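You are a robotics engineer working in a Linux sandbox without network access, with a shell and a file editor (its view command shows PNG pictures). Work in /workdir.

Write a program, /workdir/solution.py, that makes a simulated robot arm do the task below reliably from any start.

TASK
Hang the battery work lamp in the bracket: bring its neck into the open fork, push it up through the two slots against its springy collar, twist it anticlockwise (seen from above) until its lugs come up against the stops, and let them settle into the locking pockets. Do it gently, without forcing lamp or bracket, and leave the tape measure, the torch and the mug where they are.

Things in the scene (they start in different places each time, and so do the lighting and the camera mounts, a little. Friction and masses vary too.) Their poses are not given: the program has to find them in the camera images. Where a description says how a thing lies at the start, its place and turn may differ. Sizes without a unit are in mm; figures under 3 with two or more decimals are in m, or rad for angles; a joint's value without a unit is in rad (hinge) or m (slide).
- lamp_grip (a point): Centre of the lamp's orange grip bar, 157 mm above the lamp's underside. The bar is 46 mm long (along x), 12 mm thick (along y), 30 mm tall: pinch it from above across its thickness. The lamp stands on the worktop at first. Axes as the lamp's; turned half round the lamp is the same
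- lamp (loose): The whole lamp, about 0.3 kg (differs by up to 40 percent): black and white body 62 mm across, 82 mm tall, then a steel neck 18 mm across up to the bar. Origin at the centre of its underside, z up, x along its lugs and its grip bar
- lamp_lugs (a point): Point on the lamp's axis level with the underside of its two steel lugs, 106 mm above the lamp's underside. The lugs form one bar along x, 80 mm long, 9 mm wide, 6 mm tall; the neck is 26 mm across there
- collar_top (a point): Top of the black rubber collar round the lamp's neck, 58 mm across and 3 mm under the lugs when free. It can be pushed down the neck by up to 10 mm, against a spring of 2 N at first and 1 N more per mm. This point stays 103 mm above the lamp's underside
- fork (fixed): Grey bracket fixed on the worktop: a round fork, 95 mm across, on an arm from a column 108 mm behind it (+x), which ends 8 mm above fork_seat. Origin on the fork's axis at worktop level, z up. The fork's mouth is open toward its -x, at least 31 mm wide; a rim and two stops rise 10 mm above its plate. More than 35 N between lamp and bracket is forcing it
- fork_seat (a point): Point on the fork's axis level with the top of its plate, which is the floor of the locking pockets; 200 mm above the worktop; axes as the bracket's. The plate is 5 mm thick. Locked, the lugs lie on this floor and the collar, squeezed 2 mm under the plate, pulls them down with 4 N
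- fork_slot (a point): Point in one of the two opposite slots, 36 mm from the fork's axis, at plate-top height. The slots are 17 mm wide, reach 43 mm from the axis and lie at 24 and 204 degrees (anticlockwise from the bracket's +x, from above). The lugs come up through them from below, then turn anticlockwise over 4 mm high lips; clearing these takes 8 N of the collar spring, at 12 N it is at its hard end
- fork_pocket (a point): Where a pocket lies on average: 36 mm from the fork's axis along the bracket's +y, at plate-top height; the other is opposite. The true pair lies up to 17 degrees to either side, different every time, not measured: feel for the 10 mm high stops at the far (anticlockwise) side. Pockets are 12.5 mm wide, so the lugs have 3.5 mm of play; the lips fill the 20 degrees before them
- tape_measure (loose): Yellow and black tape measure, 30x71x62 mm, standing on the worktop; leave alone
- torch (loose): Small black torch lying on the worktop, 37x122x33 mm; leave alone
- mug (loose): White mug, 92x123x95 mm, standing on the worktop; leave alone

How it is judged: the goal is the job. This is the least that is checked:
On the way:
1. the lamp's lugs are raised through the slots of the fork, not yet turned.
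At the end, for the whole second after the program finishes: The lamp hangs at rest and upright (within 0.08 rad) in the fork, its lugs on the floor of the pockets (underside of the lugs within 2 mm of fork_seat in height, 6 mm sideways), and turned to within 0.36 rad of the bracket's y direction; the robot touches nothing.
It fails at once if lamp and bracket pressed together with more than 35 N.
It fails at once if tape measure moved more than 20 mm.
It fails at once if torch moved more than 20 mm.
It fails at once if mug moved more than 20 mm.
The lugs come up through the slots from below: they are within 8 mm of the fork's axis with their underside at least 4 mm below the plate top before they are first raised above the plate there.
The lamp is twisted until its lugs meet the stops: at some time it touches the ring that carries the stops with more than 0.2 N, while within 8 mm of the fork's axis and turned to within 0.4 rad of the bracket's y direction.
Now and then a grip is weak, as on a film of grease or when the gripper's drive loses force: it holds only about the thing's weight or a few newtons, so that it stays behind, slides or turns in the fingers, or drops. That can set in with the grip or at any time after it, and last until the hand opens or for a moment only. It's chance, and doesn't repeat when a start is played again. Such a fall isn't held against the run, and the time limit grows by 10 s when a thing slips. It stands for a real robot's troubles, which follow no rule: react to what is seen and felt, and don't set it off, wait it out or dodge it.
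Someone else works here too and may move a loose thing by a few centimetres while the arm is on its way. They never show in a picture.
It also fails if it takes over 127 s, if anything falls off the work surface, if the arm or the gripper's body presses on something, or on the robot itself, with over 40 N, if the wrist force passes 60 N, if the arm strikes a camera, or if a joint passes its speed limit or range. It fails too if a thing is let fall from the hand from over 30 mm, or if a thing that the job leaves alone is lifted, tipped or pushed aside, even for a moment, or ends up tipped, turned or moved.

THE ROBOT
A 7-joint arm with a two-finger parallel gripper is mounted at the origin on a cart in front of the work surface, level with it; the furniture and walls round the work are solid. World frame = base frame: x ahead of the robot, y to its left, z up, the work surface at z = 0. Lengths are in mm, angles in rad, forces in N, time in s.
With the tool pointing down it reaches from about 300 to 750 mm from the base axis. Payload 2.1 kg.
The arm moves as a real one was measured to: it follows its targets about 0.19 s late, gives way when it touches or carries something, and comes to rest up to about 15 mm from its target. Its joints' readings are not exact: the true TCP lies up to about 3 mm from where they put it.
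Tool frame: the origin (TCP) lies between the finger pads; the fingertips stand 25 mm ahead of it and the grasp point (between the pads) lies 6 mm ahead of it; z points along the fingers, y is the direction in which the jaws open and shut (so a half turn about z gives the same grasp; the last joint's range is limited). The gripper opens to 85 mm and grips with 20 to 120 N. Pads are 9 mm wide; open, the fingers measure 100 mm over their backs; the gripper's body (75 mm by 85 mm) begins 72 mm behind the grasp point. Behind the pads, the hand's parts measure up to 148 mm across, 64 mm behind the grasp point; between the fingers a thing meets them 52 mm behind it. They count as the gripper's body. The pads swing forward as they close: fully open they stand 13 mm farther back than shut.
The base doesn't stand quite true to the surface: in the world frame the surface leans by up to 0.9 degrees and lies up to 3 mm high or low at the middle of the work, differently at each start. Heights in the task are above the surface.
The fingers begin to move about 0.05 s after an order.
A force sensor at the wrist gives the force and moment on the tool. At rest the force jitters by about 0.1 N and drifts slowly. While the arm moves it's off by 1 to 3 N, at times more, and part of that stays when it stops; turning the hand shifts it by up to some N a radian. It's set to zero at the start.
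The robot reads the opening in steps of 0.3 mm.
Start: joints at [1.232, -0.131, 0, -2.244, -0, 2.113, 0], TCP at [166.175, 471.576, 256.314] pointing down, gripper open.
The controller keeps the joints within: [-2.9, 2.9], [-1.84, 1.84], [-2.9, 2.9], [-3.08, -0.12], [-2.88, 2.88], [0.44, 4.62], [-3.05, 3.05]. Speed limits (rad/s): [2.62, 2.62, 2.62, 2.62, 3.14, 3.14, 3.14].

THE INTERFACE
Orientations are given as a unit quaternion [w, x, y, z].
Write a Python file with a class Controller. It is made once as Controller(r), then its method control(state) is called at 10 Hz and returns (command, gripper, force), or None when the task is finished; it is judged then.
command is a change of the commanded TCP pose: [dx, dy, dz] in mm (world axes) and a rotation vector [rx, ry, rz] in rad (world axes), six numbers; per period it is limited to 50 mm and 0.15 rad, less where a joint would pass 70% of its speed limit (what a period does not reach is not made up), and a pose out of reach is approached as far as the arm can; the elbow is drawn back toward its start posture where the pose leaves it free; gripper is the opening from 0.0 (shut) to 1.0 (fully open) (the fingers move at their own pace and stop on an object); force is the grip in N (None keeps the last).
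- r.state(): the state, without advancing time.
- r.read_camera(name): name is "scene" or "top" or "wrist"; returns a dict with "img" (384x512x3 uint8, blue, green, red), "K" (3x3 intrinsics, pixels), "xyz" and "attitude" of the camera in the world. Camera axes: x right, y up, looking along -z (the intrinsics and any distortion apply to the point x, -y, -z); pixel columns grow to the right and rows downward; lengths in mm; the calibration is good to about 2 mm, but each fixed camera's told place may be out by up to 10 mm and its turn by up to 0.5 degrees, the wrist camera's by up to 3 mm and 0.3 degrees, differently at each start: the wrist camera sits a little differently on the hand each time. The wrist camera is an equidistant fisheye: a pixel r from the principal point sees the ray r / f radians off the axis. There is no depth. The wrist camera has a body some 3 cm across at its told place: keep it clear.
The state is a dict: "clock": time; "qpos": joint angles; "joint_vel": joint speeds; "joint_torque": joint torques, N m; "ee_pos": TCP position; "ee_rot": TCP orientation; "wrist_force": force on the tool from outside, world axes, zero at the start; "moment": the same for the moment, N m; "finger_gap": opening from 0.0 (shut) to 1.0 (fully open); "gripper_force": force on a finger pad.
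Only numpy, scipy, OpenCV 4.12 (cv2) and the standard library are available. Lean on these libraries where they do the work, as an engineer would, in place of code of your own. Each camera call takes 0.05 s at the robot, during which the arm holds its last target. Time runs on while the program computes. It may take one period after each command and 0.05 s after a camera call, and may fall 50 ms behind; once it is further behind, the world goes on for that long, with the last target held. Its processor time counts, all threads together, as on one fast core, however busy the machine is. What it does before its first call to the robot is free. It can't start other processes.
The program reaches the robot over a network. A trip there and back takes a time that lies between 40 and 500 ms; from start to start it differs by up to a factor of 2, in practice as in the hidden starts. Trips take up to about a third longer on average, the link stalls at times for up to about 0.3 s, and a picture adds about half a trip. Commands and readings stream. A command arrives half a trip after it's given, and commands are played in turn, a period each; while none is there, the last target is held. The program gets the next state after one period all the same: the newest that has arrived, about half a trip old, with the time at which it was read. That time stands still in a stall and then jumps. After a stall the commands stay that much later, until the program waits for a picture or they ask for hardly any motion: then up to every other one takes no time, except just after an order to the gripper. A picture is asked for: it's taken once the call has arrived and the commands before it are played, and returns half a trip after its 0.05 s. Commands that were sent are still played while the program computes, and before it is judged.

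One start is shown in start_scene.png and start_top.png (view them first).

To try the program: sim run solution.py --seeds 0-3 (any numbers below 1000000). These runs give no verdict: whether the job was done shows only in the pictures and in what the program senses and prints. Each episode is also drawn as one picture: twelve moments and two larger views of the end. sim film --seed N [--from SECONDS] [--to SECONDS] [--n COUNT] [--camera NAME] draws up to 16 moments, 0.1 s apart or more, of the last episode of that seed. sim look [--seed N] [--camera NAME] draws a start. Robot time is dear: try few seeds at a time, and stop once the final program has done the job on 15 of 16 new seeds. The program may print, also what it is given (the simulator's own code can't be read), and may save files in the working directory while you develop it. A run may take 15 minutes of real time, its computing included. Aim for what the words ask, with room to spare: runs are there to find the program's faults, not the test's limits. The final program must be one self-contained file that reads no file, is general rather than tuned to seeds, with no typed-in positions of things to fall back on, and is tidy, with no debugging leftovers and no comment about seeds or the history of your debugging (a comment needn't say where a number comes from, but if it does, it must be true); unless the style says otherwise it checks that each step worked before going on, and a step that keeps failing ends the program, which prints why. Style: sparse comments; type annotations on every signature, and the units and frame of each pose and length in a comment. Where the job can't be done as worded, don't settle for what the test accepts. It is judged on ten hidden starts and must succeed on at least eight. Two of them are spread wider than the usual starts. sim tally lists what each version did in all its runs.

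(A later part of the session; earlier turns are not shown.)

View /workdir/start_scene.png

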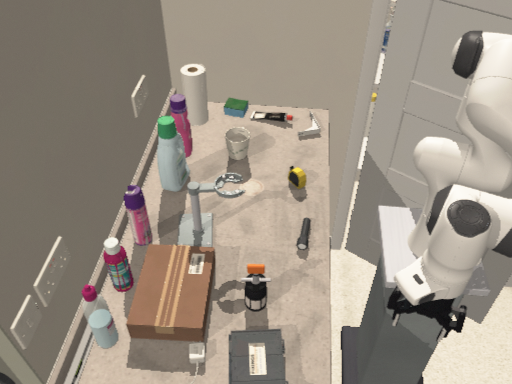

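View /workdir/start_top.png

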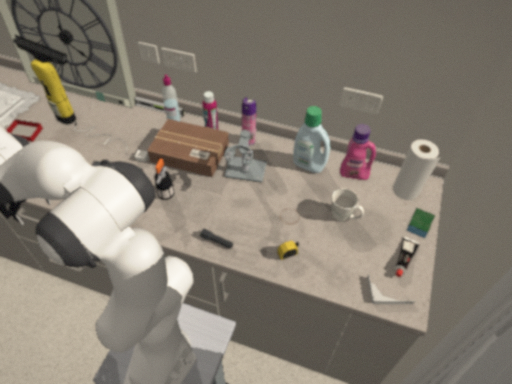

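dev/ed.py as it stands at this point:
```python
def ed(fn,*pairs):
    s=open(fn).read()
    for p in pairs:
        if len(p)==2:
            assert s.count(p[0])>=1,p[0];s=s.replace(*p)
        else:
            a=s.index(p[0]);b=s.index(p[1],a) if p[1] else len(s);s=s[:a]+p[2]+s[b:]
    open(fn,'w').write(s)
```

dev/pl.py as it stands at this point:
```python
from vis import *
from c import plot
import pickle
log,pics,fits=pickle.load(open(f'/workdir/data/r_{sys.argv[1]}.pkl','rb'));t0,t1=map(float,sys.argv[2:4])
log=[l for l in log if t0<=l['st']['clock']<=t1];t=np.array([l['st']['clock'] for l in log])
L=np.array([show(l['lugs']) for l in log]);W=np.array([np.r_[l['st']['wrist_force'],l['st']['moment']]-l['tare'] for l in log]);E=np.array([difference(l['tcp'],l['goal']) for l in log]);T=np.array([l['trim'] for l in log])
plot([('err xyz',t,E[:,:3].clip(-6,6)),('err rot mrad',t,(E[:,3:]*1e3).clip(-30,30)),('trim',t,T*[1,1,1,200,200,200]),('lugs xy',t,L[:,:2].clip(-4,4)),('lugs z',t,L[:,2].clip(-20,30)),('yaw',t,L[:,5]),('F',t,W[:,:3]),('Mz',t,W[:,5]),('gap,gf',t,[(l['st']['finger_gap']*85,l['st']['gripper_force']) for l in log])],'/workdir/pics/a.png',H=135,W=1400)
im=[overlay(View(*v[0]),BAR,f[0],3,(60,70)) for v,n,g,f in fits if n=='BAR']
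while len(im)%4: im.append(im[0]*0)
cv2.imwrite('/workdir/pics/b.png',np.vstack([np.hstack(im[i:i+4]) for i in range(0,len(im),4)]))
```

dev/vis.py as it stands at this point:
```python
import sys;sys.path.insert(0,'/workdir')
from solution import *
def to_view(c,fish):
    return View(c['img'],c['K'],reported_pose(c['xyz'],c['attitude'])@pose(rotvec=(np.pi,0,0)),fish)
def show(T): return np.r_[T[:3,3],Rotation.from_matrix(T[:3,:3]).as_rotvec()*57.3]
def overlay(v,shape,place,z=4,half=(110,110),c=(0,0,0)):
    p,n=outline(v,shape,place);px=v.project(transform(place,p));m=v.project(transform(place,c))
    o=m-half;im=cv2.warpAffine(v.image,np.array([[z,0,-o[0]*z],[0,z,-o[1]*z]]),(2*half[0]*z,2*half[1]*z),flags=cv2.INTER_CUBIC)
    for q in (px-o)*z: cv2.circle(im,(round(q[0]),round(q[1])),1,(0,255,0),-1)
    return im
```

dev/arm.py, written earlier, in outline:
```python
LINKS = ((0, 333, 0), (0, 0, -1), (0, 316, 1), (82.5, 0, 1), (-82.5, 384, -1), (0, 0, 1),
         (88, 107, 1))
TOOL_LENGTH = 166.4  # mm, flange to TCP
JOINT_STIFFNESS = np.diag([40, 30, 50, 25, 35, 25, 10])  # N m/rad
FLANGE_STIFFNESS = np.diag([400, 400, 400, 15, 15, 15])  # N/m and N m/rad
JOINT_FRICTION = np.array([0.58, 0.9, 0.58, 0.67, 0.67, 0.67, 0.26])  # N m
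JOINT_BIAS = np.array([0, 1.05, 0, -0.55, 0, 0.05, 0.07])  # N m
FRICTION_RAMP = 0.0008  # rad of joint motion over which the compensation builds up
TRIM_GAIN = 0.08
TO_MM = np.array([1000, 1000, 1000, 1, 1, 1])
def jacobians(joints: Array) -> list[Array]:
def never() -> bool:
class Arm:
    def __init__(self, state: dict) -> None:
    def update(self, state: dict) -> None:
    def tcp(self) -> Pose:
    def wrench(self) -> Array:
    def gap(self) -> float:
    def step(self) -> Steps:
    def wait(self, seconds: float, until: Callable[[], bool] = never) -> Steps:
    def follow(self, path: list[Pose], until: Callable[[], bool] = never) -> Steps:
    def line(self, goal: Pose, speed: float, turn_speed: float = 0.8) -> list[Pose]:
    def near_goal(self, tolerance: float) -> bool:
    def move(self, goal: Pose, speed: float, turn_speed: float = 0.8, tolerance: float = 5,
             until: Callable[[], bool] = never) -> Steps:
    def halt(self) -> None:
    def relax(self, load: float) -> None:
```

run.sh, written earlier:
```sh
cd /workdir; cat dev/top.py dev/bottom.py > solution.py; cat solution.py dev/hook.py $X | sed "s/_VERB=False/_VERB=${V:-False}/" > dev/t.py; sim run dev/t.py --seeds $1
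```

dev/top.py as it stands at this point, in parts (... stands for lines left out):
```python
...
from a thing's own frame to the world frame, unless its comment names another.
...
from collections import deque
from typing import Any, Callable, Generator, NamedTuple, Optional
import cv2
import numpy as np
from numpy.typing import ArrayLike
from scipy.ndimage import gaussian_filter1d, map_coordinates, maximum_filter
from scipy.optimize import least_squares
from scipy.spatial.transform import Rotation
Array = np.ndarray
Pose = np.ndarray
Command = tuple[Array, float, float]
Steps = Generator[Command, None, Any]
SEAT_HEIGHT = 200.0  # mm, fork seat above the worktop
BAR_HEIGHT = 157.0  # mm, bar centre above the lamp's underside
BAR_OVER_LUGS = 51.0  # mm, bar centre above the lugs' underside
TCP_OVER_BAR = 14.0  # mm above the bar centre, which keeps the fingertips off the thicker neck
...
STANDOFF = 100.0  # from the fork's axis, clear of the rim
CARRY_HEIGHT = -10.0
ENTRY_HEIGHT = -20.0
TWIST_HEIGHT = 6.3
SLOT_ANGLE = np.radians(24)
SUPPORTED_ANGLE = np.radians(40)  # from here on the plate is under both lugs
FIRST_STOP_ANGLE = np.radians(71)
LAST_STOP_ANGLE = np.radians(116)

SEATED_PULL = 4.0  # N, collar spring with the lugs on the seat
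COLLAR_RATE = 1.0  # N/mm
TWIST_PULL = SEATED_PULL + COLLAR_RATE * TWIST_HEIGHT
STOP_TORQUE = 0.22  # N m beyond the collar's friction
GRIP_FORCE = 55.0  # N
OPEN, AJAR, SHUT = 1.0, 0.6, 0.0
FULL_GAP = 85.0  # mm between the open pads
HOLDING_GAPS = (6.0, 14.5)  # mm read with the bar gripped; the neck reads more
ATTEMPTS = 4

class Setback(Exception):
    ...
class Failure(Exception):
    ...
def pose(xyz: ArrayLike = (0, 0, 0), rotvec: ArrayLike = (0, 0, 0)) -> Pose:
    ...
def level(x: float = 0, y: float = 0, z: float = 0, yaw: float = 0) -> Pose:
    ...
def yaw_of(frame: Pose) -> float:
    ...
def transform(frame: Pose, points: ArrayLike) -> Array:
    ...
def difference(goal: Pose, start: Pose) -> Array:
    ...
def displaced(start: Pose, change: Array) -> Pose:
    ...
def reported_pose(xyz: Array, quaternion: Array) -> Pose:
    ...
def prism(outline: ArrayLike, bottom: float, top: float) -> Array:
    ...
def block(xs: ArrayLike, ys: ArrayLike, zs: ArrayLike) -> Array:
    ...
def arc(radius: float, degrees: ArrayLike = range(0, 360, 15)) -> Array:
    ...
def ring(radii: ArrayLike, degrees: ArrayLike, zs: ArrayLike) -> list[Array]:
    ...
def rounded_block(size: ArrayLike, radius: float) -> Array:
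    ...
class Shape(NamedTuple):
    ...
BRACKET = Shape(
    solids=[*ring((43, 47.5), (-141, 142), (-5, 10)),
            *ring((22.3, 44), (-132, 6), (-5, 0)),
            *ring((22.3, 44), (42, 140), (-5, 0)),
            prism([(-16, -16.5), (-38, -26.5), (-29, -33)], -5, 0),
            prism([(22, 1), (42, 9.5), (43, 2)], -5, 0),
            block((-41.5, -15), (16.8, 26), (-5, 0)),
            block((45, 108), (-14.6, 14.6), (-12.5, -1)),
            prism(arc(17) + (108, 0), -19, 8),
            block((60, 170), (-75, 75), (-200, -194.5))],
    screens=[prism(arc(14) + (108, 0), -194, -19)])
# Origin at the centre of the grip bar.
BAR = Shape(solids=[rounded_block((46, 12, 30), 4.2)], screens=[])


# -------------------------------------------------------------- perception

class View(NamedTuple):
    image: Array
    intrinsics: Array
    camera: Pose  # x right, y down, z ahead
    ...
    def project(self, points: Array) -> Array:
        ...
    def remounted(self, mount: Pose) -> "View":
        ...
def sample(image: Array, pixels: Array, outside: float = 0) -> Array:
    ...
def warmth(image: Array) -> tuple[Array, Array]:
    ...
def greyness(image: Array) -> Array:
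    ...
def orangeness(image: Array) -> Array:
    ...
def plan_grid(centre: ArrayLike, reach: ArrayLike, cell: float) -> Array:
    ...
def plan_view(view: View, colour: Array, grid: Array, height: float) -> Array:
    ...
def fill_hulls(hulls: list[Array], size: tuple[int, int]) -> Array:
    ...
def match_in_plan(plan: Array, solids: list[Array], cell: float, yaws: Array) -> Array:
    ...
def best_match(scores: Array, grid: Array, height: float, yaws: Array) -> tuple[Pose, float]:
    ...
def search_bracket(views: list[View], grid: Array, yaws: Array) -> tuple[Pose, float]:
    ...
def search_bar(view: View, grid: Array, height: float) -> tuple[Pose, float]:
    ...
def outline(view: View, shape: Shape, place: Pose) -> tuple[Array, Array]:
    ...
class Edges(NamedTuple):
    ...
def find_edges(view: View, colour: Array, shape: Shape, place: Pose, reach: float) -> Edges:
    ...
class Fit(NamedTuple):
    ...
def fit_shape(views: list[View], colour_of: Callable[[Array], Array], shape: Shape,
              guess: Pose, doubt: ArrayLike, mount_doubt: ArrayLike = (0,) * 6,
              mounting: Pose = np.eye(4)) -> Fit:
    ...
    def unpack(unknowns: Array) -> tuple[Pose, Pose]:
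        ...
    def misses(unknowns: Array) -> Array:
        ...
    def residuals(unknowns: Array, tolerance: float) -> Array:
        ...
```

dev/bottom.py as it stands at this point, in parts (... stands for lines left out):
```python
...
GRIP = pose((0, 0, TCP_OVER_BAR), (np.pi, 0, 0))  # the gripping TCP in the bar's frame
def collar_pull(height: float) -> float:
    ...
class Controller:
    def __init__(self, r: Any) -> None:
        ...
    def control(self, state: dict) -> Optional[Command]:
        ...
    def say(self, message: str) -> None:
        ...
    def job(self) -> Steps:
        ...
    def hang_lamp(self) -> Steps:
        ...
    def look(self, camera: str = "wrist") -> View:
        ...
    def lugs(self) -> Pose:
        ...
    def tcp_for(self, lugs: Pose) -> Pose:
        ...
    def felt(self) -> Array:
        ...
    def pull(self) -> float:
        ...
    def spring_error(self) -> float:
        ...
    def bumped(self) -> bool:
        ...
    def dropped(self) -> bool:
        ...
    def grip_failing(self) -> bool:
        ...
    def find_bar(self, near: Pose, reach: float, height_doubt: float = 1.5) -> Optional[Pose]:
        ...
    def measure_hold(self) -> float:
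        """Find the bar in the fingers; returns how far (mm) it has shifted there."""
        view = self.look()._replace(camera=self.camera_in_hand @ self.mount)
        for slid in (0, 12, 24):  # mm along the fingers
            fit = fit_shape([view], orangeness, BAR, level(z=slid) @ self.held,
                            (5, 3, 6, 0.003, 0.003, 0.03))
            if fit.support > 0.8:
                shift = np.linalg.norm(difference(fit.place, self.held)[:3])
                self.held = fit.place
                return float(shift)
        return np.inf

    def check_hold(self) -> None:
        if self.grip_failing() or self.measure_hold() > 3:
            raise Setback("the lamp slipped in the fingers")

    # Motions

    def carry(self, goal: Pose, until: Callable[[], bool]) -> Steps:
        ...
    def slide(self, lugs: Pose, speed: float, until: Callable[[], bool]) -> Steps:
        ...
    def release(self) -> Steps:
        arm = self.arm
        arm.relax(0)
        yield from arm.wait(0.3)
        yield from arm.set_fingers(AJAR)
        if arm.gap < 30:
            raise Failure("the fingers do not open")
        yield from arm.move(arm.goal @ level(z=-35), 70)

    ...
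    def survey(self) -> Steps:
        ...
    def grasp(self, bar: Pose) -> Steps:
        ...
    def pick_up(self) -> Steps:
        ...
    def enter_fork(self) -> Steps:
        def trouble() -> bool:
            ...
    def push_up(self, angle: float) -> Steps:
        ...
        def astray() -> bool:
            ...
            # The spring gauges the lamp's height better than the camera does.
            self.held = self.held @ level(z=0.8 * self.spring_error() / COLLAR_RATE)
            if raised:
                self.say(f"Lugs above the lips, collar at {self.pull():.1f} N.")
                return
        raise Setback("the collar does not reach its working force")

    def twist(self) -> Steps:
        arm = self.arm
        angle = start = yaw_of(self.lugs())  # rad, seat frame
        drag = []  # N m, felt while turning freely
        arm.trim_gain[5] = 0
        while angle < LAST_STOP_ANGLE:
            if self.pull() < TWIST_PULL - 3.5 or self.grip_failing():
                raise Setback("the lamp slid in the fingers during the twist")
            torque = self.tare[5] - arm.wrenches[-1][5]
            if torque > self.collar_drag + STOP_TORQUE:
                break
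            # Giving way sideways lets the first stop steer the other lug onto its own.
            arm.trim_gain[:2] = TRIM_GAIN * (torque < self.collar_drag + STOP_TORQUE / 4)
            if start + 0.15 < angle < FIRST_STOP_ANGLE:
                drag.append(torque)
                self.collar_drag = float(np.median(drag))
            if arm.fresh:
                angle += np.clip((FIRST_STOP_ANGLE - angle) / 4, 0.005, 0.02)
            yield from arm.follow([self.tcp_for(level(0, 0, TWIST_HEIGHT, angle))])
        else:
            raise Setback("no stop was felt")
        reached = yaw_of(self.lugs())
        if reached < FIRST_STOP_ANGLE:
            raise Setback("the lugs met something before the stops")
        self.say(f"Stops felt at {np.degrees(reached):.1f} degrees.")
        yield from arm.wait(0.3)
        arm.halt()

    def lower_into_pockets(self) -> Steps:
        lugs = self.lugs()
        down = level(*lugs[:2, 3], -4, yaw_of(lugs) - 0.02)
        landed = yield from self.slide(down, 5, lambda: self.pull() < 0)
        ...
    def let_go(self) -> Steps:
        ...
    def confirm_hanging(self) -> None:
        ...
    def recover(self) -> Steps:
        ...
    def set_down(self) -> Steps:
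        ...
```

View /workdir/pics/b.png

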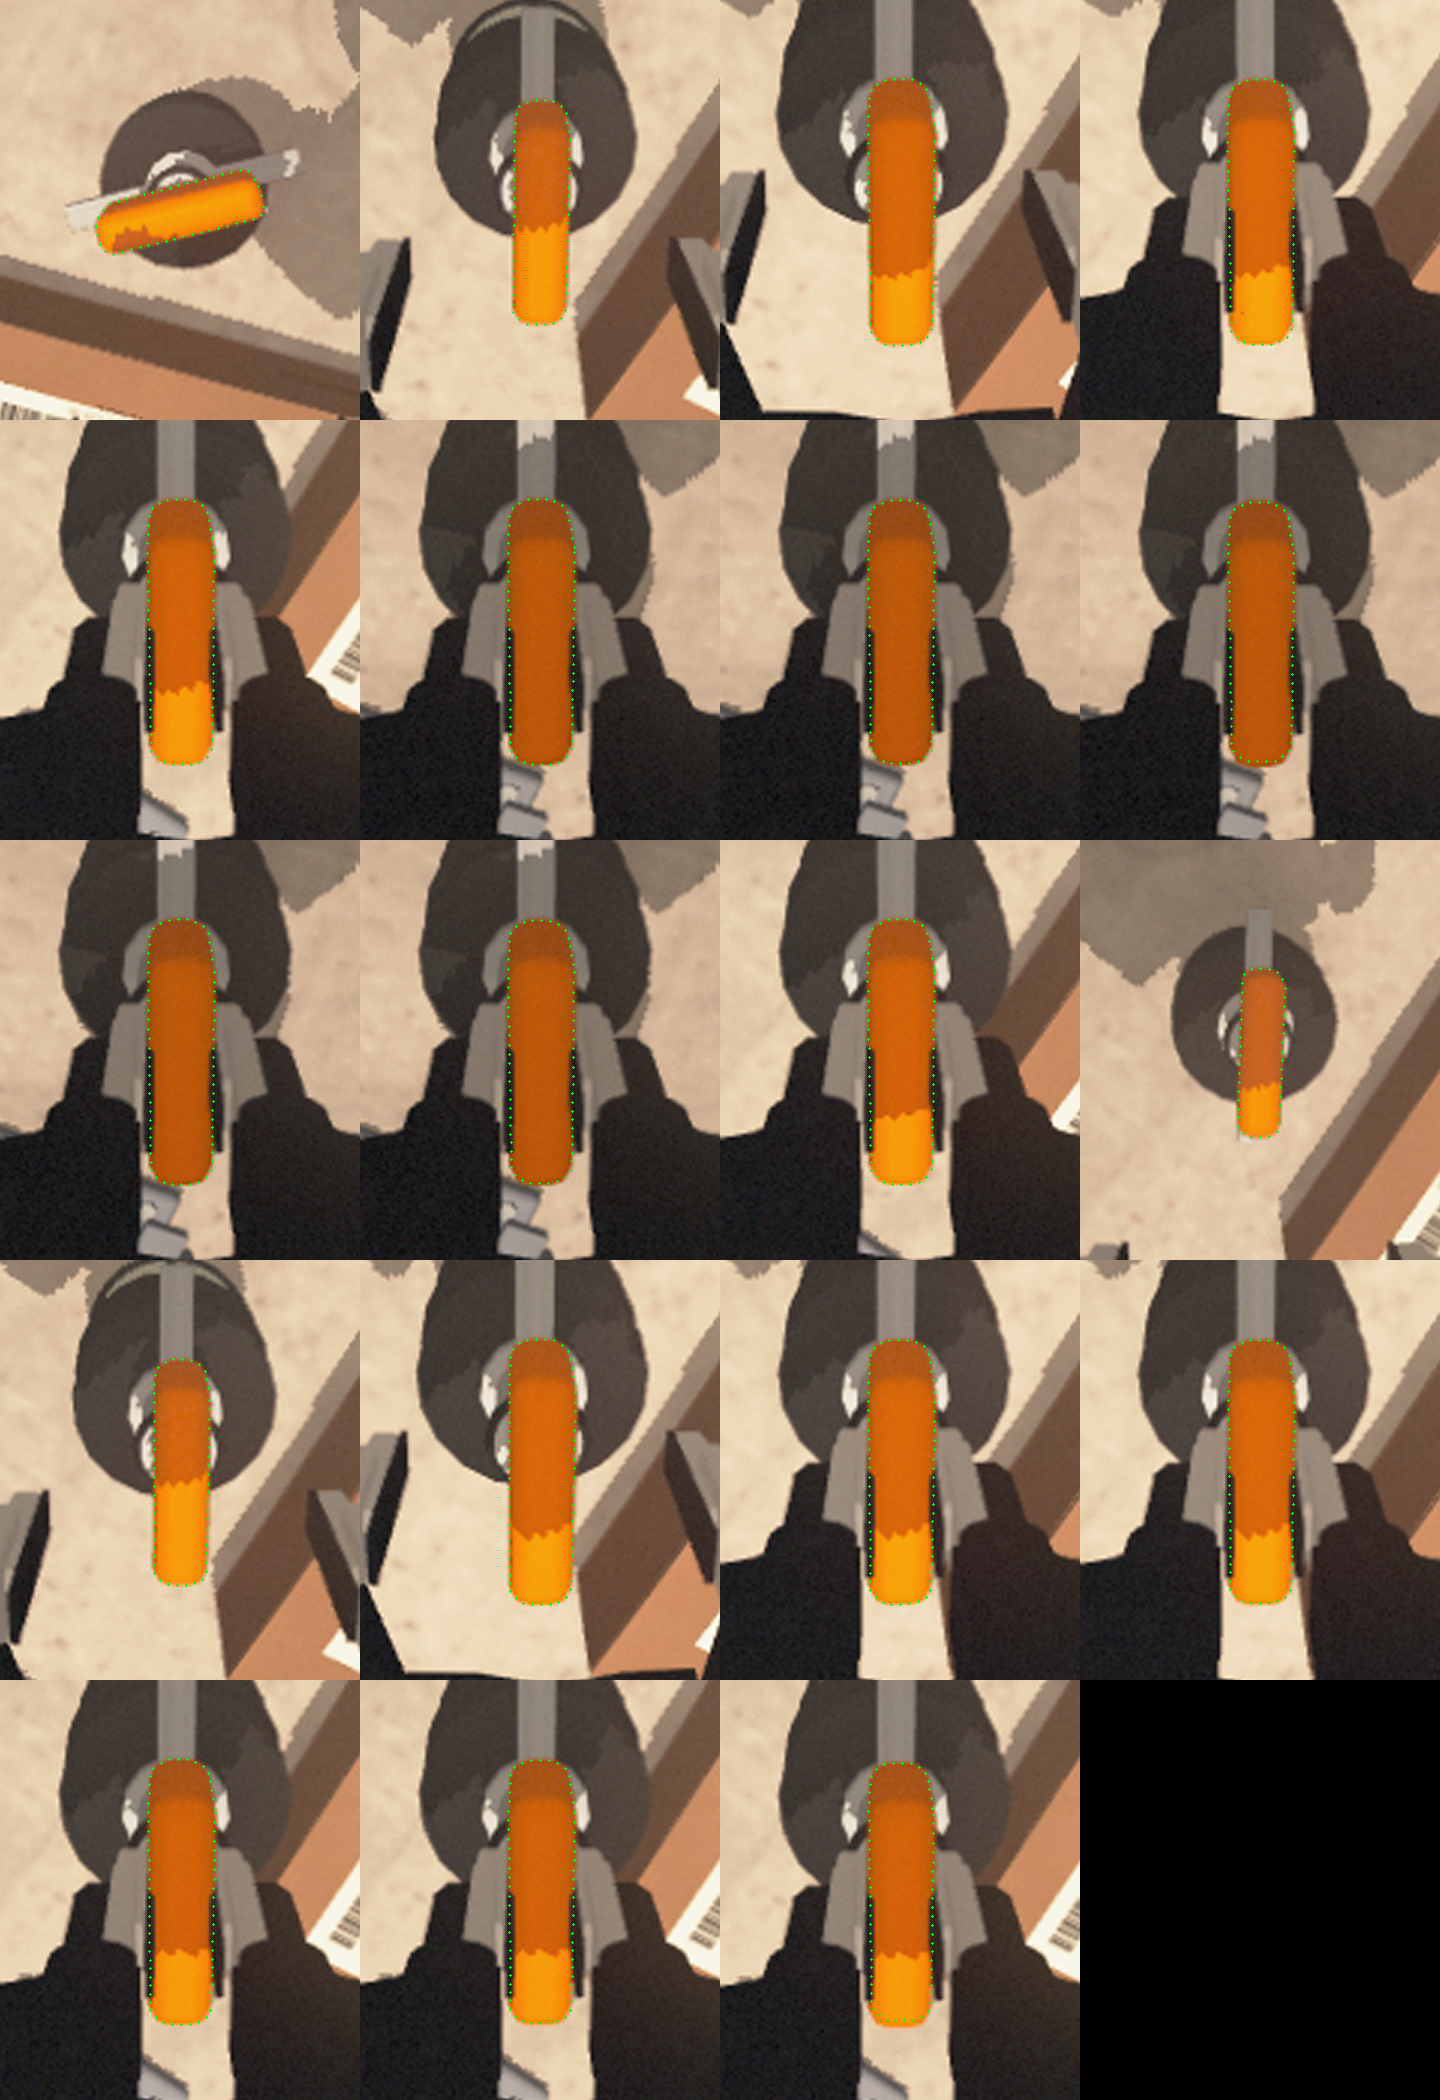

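```bash
cd /workdir/dev; python3 - <<'E'
from ed import ed
ed('top.py',("4.2)], screens=[])\n","4.2)], screens=[])\nBAR_BETWEEN_PADS = BAR._replace(screens=[block((-8, 8), (-14, 14), (-11, 28))])\n"))
ed('bottom.py',("        for slid in (0, 12, 24)","    def check_hold",'''        fit = fit_shape([view], orangeness, BAR_BETWEEN_PADS, self.held, (6, 3, 15, 0.003, 0.003, 0.03))
        if fit.support < 0.6:
            return np.inf
        shift = np.linalg.norm(difference(fit.place, self.held)[:3])
        self.held = fit.place
        return float(shift)

'''))
E
V=True bash run.sh 1; python3 pl.py 468242 14 70
```

View /workdir/pics/a.png

```text
seed 1: ran (58.3 s, 0.67 s of it while the program computed)
  peaks (forces smoothed over 0.04 s; joint_speed as a share of its limit): {'wrist_N': 14.26, 'joint_speed': 0.34}
  printed:
    id 468242
         fit [-0.06 -1.47  0.94 -0.15 -0.29  1.09] 0.88 [ 0.37 -0.98 -0.47  0.09  0.44 -1.84]
      8.2 s  Fork found at [537.2  -8.4 200.9] mm.
         fit [ 0.55 -0.51  0.22 -0.02  0.    2.37] 1.00 
         fit [-2.71 -0.64 -0.42 -0.01 -0.    2.43] 1.00 
         fit [-6.92 -0.4  -0.04 -0.01 -0.    2.38] 1.00 
         fit [ 0.12 -0.41  0.24  0.    0.    0.01] 1.00 
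         fit [ 0.05  0.02 -0.19  0.    0.   -0.1 ] 1.00 
     18.5 s  Lamp lifted, 2.8 N.
         fit [ 0.09  0.06 -0.46 -0.    0.   -0.03] 1.00 
         fit [-0.05  0.    0.12 -0.    0.    0.01] 1.00 
     25.9 s  Neck in the fork.
         fork offset in fork [ 0.19  0.19 -0.76] 0.47 held [ 1.16  0.06 13.94]
     29.5 s  up [1.32 0.46 1.3 ] [ 0.47  0.08 -5.94  0.2  -0.03  0.01] 0.6
     30.8 s  up [1.49 0.34 6.14] [ 0.97  0.62 -9.98  0.38 -0.12  0.01] -0.2
     30.8 s  Lugs above the lips, collar at 10.0 N.
     41.7 s  Stops felt at 87.3 degrees.
     43.9 s  down [-1.47  0.1   2.99] [-2.11 -0.12  0.19 -0.07  1.1  -0.15]
     43.9 s  Setback: the lugs did not settle into the pockets.
         fit [-0.08  0.03 -0.36  0.01  0.   -0.67] 1.00 
     44.4 s  rec True [-1.69  0.26  2.36] [ 1.08  0.03 13.92] [-2.44 -0.23  3.81 -0.2   1.17 -0.11]
         fit [-2.41 -0.34 -0.46  0.01 -0.   -1.85] 1.00 
         fit [-1.91 -0.36  0.24  0.02 -0.   -1.91] 1.00 
         fit [ 0.29  0.85 -0.73  0.01  0.   -0.01] 1.00 
         fork offset in fork [ 0.23  0.27 -0.56] 0.70 held [-0.47 -0.04 13.5 ]
     52.2 s  up [-1.07  0.8   2.54] [-0.57  2.07 -7.81  0.86  0.1  -0.02] 1.3
     53.2 s  up [-0.86  0.65  5.94] [ -1.18   2.08 -10.08   0.99   0.28  -0.04] 0.1
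     53.2 s  Lugs above the lips, collar at 10.1 N.
     54.5 s  Stops felt at 87.7 degrees.
     56.8 s  down [-0.93  1.69  2.31] [-1.14  1.73  0.68  0.44  0.45 -0.14]
     56.8 s  Setback: the lugs did not settle into the pockets.
     56.8 s  Giving up: dev abort.
seed 1 drawn, picture: /workdir/pics/film_25_1.png
1 run
```

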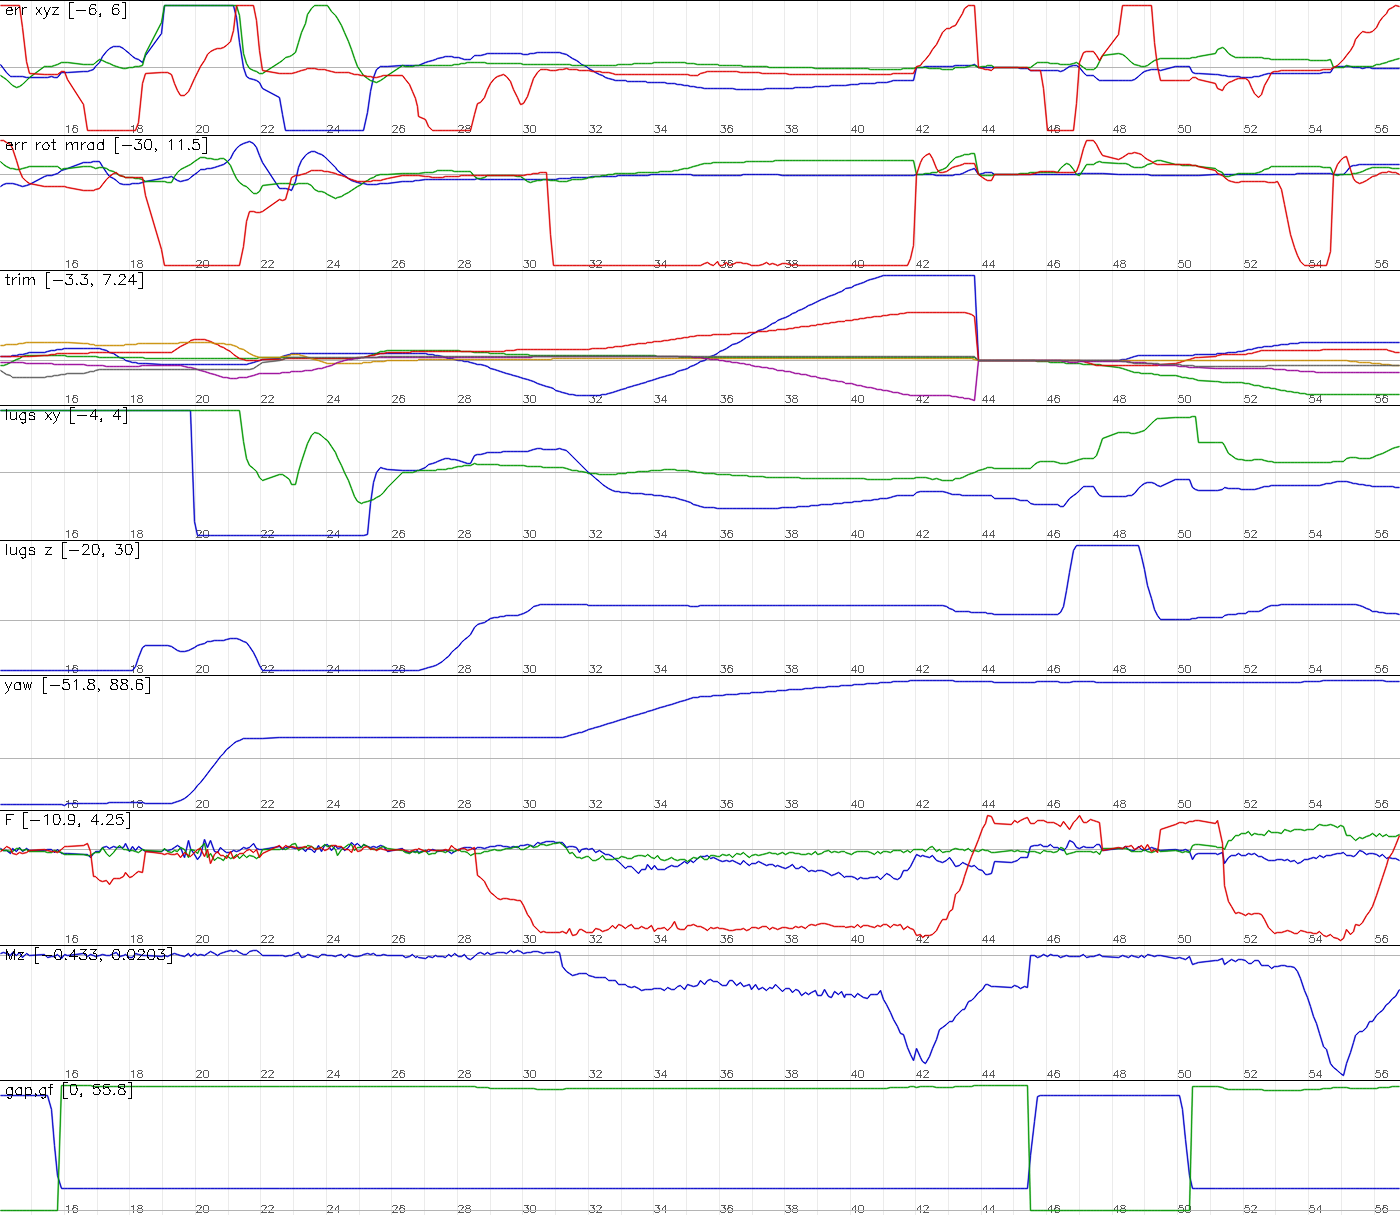

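```bash
cd /workdir/dev; cat > pp.py <<'E'
from vis import *
import pickle
np.set_printoptions(precision=2,suppress=True,linewidth=160)
log,pics,fits=pickle.load(open(f'../data/r_{sys.argv[1]}.pkl','rb'));seat=log[-1]['seat'];im=[];t0,t1=map(float,sys.argv[2:4])
for t,n,v in pics:
    if t0<=t<=t1 and n=='wrist':
        i=overlay(View(*v),BRACKET,seat,3,(95,95));cv2.putText(i,'%.1f'%t,(5,25),0,.8,(0,0,255),2);im.append(i)
while len(im)%3: im.append(im[0]*0)
cv2.imwrite('../pics/b.png',np.vstack([np.hstack(im[i:i+3]) for i in range(0,len(im),3)]))
if len(sys.argv)>4:
  for l in log[::3]:
    if float(sys.argv[4])<l['st']['clock']<float(sys.argv[5]): print('%.1f'%l['st']['clock'],show(l['lugs']),np.r_[l['st']['wrist_force'],l['st']['moment']]-l['tare'],l['trim'][:3])
E
python3 pp.py 468242 25 60 29 46
```

View /workdir/pics/b.png

```text
29.1 [ 1.3   0.49  0.94 -0.09 -0.01 23.98] [ 0.41  0.05 -5.58  0.16 -0.01  0.01] [-0.7   0.63  0.79]
29.4 [ 1.31  0.47  1.29 -0.09 -0.01 23.98] [ 0.37  0.1  -5.84  0.2  -0.03  0.01] [-0.97  0.58  0.81]
29.7 [ 1.33  0.45  1.87 -0.1  -0.02 23.98] [ 0.44  0.34 -5.96  0.23 -0.01  0.01] [-1.25  0.54  0.91]
30.0 [ 1.32  0.42  2.68 -0.1  -0.07 23.99] [ 0.6   0.09 -6.7   0.27 -0.09  0.01] [-1.52  0.51  0.97]
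30.3 [ 1.48  0.39  5.25 -0.11 -0.12 24.02] [ 0.42  0.35 -9.13  0.34 -0.06  0.02] [-1.78  0.48  0.97]
30.6 [ 1.5   0.35  6.14 -0.11 -0.09 24.04] [ 0.9   0.61 -9.91  0.38 -0.11  0.01] [-2.07  0.47  0.97]
30.9 [ 1.49  0.34  6.02 -0.11 -0.09 24.04] [  0.97   0.75 -10.02   0.39  -0.12   0.01] [-2.36  0.46  0.97]
31.2 [ 1.48  0.31  6.13 -0.11 -0.1  24.33] [ 0.9   0.7  -9.88  0.36 -0.15 -0.04] [-2.65  0.45  0.97]
31.5 [ 0.99  0.14  6.07 -0.1  -0.07 27.19] [  0.47  -0.35 -10.36   0.1   -0.01  -0.07] [-2.87  0.45  0.97]
31.8 [ 0.43  0.04  6.04 -0.09 -0.05 30.19] [ 0.1  -0.98 -9.69  0.01  0.02 -0.07] [-2.94  0.45  0.98]
32.1 [-0.21 -0.07  5.94 -0.08 -0.01 33.91] [  0.16  -1.24 -10.02  -0.04   0.1   -0.07] [-2.94  0.45  1.01]
32.4 [-0.74 -0.11  5.84 -0.06  0.01 37.33] [-0.27 -0.66 -9.93 -0.07  0.19 -0.08] [-2.85  0.45  1.06]
32.7 [-1.14 -0.11  5.74 -0.05  0.04 40.68] [-0.79 -1.22 -9.21 -0.06  0.37 -0.09] [-2.66  0.45  1.14]
33.0 [-1.26 -0.06  5.66 -0.04  0.05 44.07] [-1.8  -0.83 -9.21 -0.03  0.68 -0.1 ] [-2.43  0.45  1.25]
33.3 [-1.31 -0.    5.66 -0.03  0.06 47.57] [-2.07 -1.08 -9.1  -0.    0.84 -0.11] [-2.19  0.45  1.35]
33.6 [-1.37  0.05  5.66 -0.02  0.07 50.9 ] [-2.4  -0.67 -9.24  0.01  0.9  -0.13] [-1.94  0.45  1.46]
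33.9 [-1.42  0.1   5.66 -0.01  0.07 54.24] [-2.39 -0.88 -9.23  0.03  0.89 -0.12] [-1.68  0.43  1.57]
34.2 [-1.49  0.15  5.66  0.    0.08 57.69] [-2.41 -1.18 -9.58 -0.02  0.93 -0.12] [-1.41  0.4   1.67]
34.5 [-1.57  0.18  5.65  0.01  0.09 61.33] [-1.94 -0.9  -9.33 -0.06  0.94 -0.12] [-1.13  0.36  1.78]
34.8 [-1.73  0.14  5.63  0.03  0.12 64.69] [-1.72 -1.15 -9.72 -0.05  0.86 -0.11] [-0.83  0.32  1.89]
35.1 [-1.95  0.07  5.58  0.05  0.15 67.77] [-1.3  -1.22 -9.15 -0.07  0.72 -0.11] [-0.48  0.29  2.02]
35.4 [-2.16 -0.02  5.7   0.08  0.19 69.57] [-0.77 -0.79 -9.26 -0.05  0.58 -0.09] [-0.09  0.27  2.13]
35.7 [-2.26 -0.08  5.96  0.1   0.22 70.51] [-1.05 -0.71 -9.47 -0.01  0.56 -0.09] [0.34 0.25 2.18]
36.0 [-2.27 -0.11  5.96  0.1   0.22 71.32] [-1.28 -0.8  -9.54  0.01  0.66 -0.1 ] [0.77 0.25 2.22]
36.3 [-2.29 -0.15  5.94  0.11  0.23 72.2 ] [-1.41 -0.54 -9.73  0.04  0.71 -0.09] [1.2  0.25 2.25]
36.6 [-2.32 -0.2   5.87  0.12  0.24 73.13] [-1.76 -0.5  -9.66  0.05  0.73 -0.1 ] [1.64 0.25 2.3 ]
36.9 [-2.33 -0.23  5.83  0.12  0.24 73.94] [-1.85 -0.91 -9.62  0.06  0.78 -0.11] [2.09 0.25 2.37]
37.2 [-2.33 -0.27  5.79  0.13  0.25 74.77] [-1.4  -0.63 -9.53  0.06  0.83 -0.12] [2.53 0.25 2.44]
37.5 [-2.3  -0.3   5.75  0.13  0.25 75.66] [-1.72 -0.3  -9.61  0.09  0.92 -0.11] [2.97 0.25 2.52]
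37.8 [-2.28 -0.32  5.71  0.14  0.25 76.42] [-1.88 -0.52 -9.67  0.09  0.98 -0.11] [3.4  0.25 2.62]
38.1 [-2.24 -0.34  5.68  0.14  0.26 77.39] [-1.99 -0.37 -9.55  0.07  1.04 -0.12] [3.82 0.25 2.72]
38.4 [-2.2  -0.35  5.66  0.14  0.26 78.19] [-2.21 -0.42 -9.43  0.09  1.11 -0.13] [4.23 0.25 2.82]
38.7 [-2.15 -0.36  5.64  0.15  0.26 79.07] [-2.62 -0.38 -9.16  0.08  1.17 -0.14] [4.63 0.25 2.94]
39.0 [-2.1  -0.37  5.63  0.15  0.27 79.83] [-2.5  -0.59 -9.01  0.08  1.22 -0.14] [5.02 0.25 3.05]
39.3 [-2.04 -0.38  5.62  0.15  0.27 80.8 ] [-2.9  -0.01 -9.08  0.08  1.27 -0.15] [5.39 0.25 3.17]
39.6 [-1.98 -0.39  5.62  0.15  0.27 81.65] [-2.75 -0.31 -9.25  0.08  1.33 -0.14] [5.75 0.25 3.28]
39.9 [-1.93 -0.4   5.62  0.15  0.27 82.27] [-3.16 -0.25 -9.4   0.07  1.34 -0.14] [6.1  0.25 3.4 ]
40.2 [-1.86 -0.41  5.63  0.16  0.27 83.29] [-3.56 -0.13 -9.01  0.07  1.38 -0.14] [6.43 0.25 3.51]
40.5 [-1.78 -0.42  5.64  0.16  0.27 84.22] [-3.52 -0.19 -9.14  0.07  1.41 -0.16] [6.75 0.25 3.63]
40.8 [-1.71 -0.43  5.65  0.16  0.27 85.05] [-3.22 -0.14 -9.15  0.07  1.45 -0.14] [7.05 0.25 3.74]
41.1 [-1.64 -0.43  5.67  0.16  0.26 85.87] [-2.89 -0.22 -9.08  0.07  1.44 -0.18] [7.24 0.25 3.84]
41.4 [-1.47 -0.4   5.69  0.16  0.26 86.62] [-3.63 -0.03 -9.22  0.1   1.47 -0.26] [7.24 0.25 3.94]
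41.7 [-1.48 -0.37  5.69  0.16  0.26 87.31] [-2.44 -0.09 -9.32  0.12  1.11 -0.33] [7.24 0.25 4.04]
42.0 [-1.26 -0.31  5.75  0.14  0.23 88.04] [ -0.58   0.03 -10.42   0.07   0.64  -0.34] [7.24 0.25 4.11]
42.3 [-1.22 -0.32  5.76  0.13  0.22 88.32] [ -0.81  -0.14 -10.38   0.1    0.65  -0.39] [7.24 0.25 4.11]
42.6 [-1.21 -0.41  5.74  0.13  0.23 87.9 ] [-1.27 -0.23 -9.78  0.14  0.8  -0.31] [7.24 0.25 4.11]
42.9 [-1.29 -0.52  5.33  0.16  0.27 87.61] [-1.25 -0.25 -8.41  0.15  0.73 -0.25] [7.24 0.25 4.11]
43.2 [-1.41 -0.39  3.54  0.26  0.38 87.47] [-1.95  0.18 -5.45  0.06  0.82 -0.22] [7.24 0.25 4.11]
43.5 [-1.46 -0.28  3.39  0.32  0.35 87.32] [-1.6  -0.04 -3.22  0.04  0.88 -0.19] [7.24 0.25 4.09]
43.8 [-1.47 -0.01  3.1   0.36  0.29 87.16] [-1.92 -0.05  0.04 -0.06  1.1  -0.15] [7.24 0.25 3.75]
44.1 [-1.46  0.26  2.81  0.4   0.23 87.02] [-2.94 -0.03  3.27 -0.15  1.32 -0.11] [0. 0. 0.]
44.4 [-1.69  0.26  2.36  0.42  0.26 86.32] [-1.42 -0.3   3.27 -0.24  0.84 -0.11] [0. 0. 0.]
45.1 [-1.7   0.26  2.36  0.42  0.26 86.32] [-1.34 -0.08  3.33 -0.24  0.83 -0.11] [0. 0. 0.]
45.4 [-1.78  0.25  2.33  0.43  0.28 86.32] [-0.97 -0.34  3.89 -0.24  0.66 -0.11] [0. 0. 0.]
45.7 [-2.05  0.65  2.12  0.45  0.3  86.37] [ 0.53 -0.37  3.53 -0.07  0.01 -0.01] [ 0.01 -0.03  0.01]
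```

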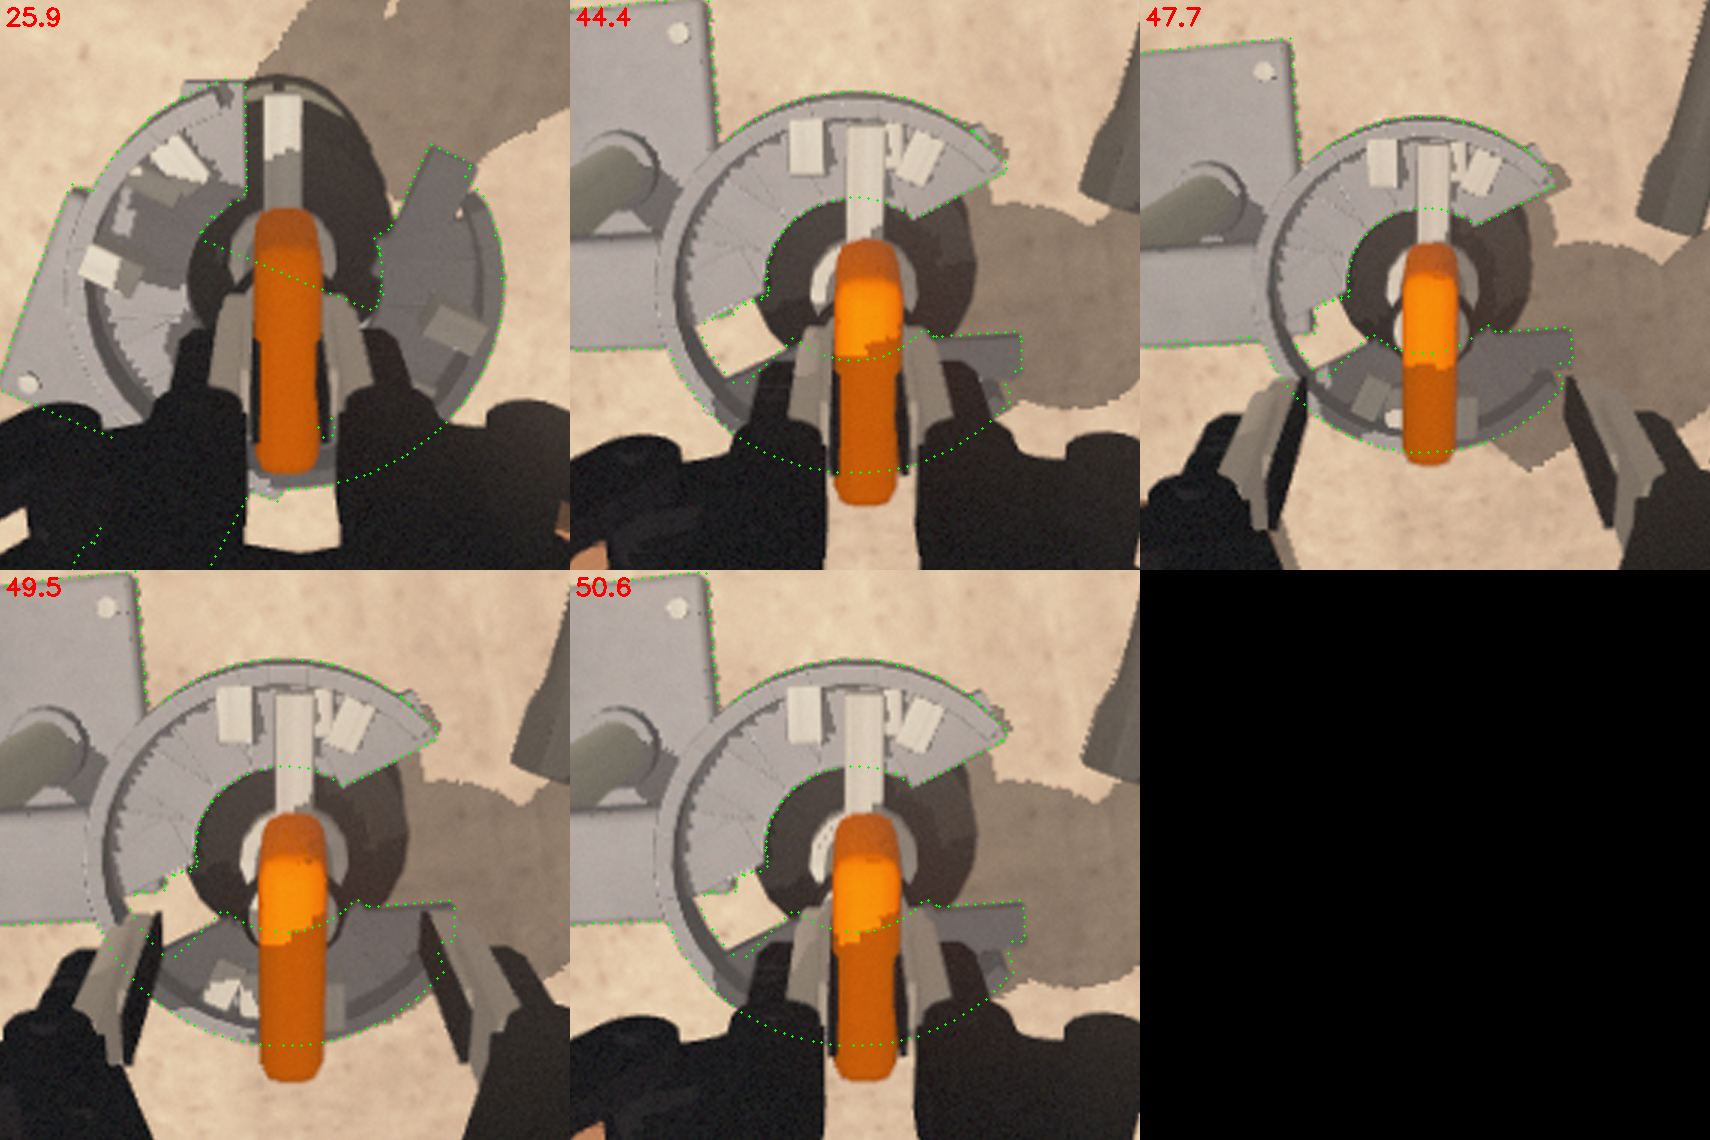

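```bash
cd /workdir/dev; python3 - <<'E'
from ed import ed
ed('top.py',("STOP_TORQUE = 0.22 ","STOP_TORQUE = 0.3 "),("np.radians(116)","np.radians(120)"))
ed('bottom.py',("    def twist(self)","        reached = ",'''    def twist(self) -> Steps:
        arm = self.arm
        angle = start = yaw_of(self.lugs())  # rad, seat frame
        drags = []  # N m, felt while turning freely
        free_force = self.felt()[:3]  # N, world axes, before a stop is touched
        give = 0.0  # mm along the lamp's y
        arm.trim_gain[5] = 0
        while (torque := -self.felt()[5]) < self.collar_drag + STOP_TORQUE:
            if self.pull() < TWIST_PULL - 3.5 or self.grip_failing():
                raise Setback("the lamp slid in the fingers during the twist")
            if angle > LAST_STOP_ANGLE:
                raise Setback("no stop was felt")
            if start + 0.15 < angle < FIRST_STOP_ANGLE:
                drags.append(torque)
                self.collar_drag = float(np.median(drags))
            touching = angle > FIRST_STOP_ANGLE and torque > self.collar_drag + STOP_TORQUE / 4
            if touching:
                # Giving way lets the first stop steer the other lug onto its own.
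                push = (self.felt()[:3] - free_force) @ (arm.tcp @ self.held)[:3, 1]
                give = float(np.clip(give + 0.2 * push * arm.fresh, -5, 5))
            else:
                free_force += 0.2 * (self.felt()[:3] - free_force)
            arm.trim_gain[:2] = 0 if touching else 2 * TRIM_GAIN
            pace = 0.004 if touching else np.clip((FIRST_STOP_ANGLE - angle) / 4, 0.008, 0.02)
            angle += pace * arm.fresh
            yield from arm.follow([self.tcp_for(level(0, 0, TWIST_HEIGHT, angle) @ level(y=give))])
'''),("        yield from arm.wait(0.3)\n        arm.halt()","        arm.halt()"),("> 1.8:","> 1.2:"))
E
V=True bash run.sh 1 | grep -v ' fit '; python3 pl.py 468242 24 70;  python3 pp.py 468242 25 60
```

View /workdir/pics/a.png

View /workdir/pics/b.png

```text
seed 1: ran (48.07 s, 0.59 s of it while the program computed)
  peaks (forces smoothed over 0.04 s; joint_speed as a share of its limit): {'wrist_N': 14.0, 'joint_speed': 0.35}
  printed:
    id 468242
      8.1 s  Fork found at [537.3  -8.4 201. ] mm.
     18.6 s  Lamp lifted, 3.0 N.
     26.0 s  Neck in the fork.
         fork offset in fork [ 0.12  0.18 -0.81] 0.46 held [ 1.93  0.01 13.88]
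     29.7 s  up [1.31 0.41 1.39] [ 0.35  0.32 -6.15  0.2  -0.04  0.01] 0.8
     31.0 s  up [1.49 0.32 6.27] [  0.77   0.68 -10.26   0.35  -0.13   0.01] -0.0
     31.0 s  Lugs above the lips, collar at 10.3 N.
     41.8 s  Stops felt at 92.4 degrees.
     43.9 s  down [ 0.84  0.05 -0.05] [-2.49  0.03  0.21  0.1   1.22 -0.23]
     46.2 s  The lamp hangs with its lugs at [ 1.1 -0.1 -2.2] mm from the seat, turned 89.8 degrees.
         fork offset end [ 0.11  0.3  -0.56] 0.84 held [ 1.93  0.01 13.28]
         peak Mz 0.55 drag 0.11
seed 1 drawn, picture: /workdir/pics/film_26_1.png
1 run
```

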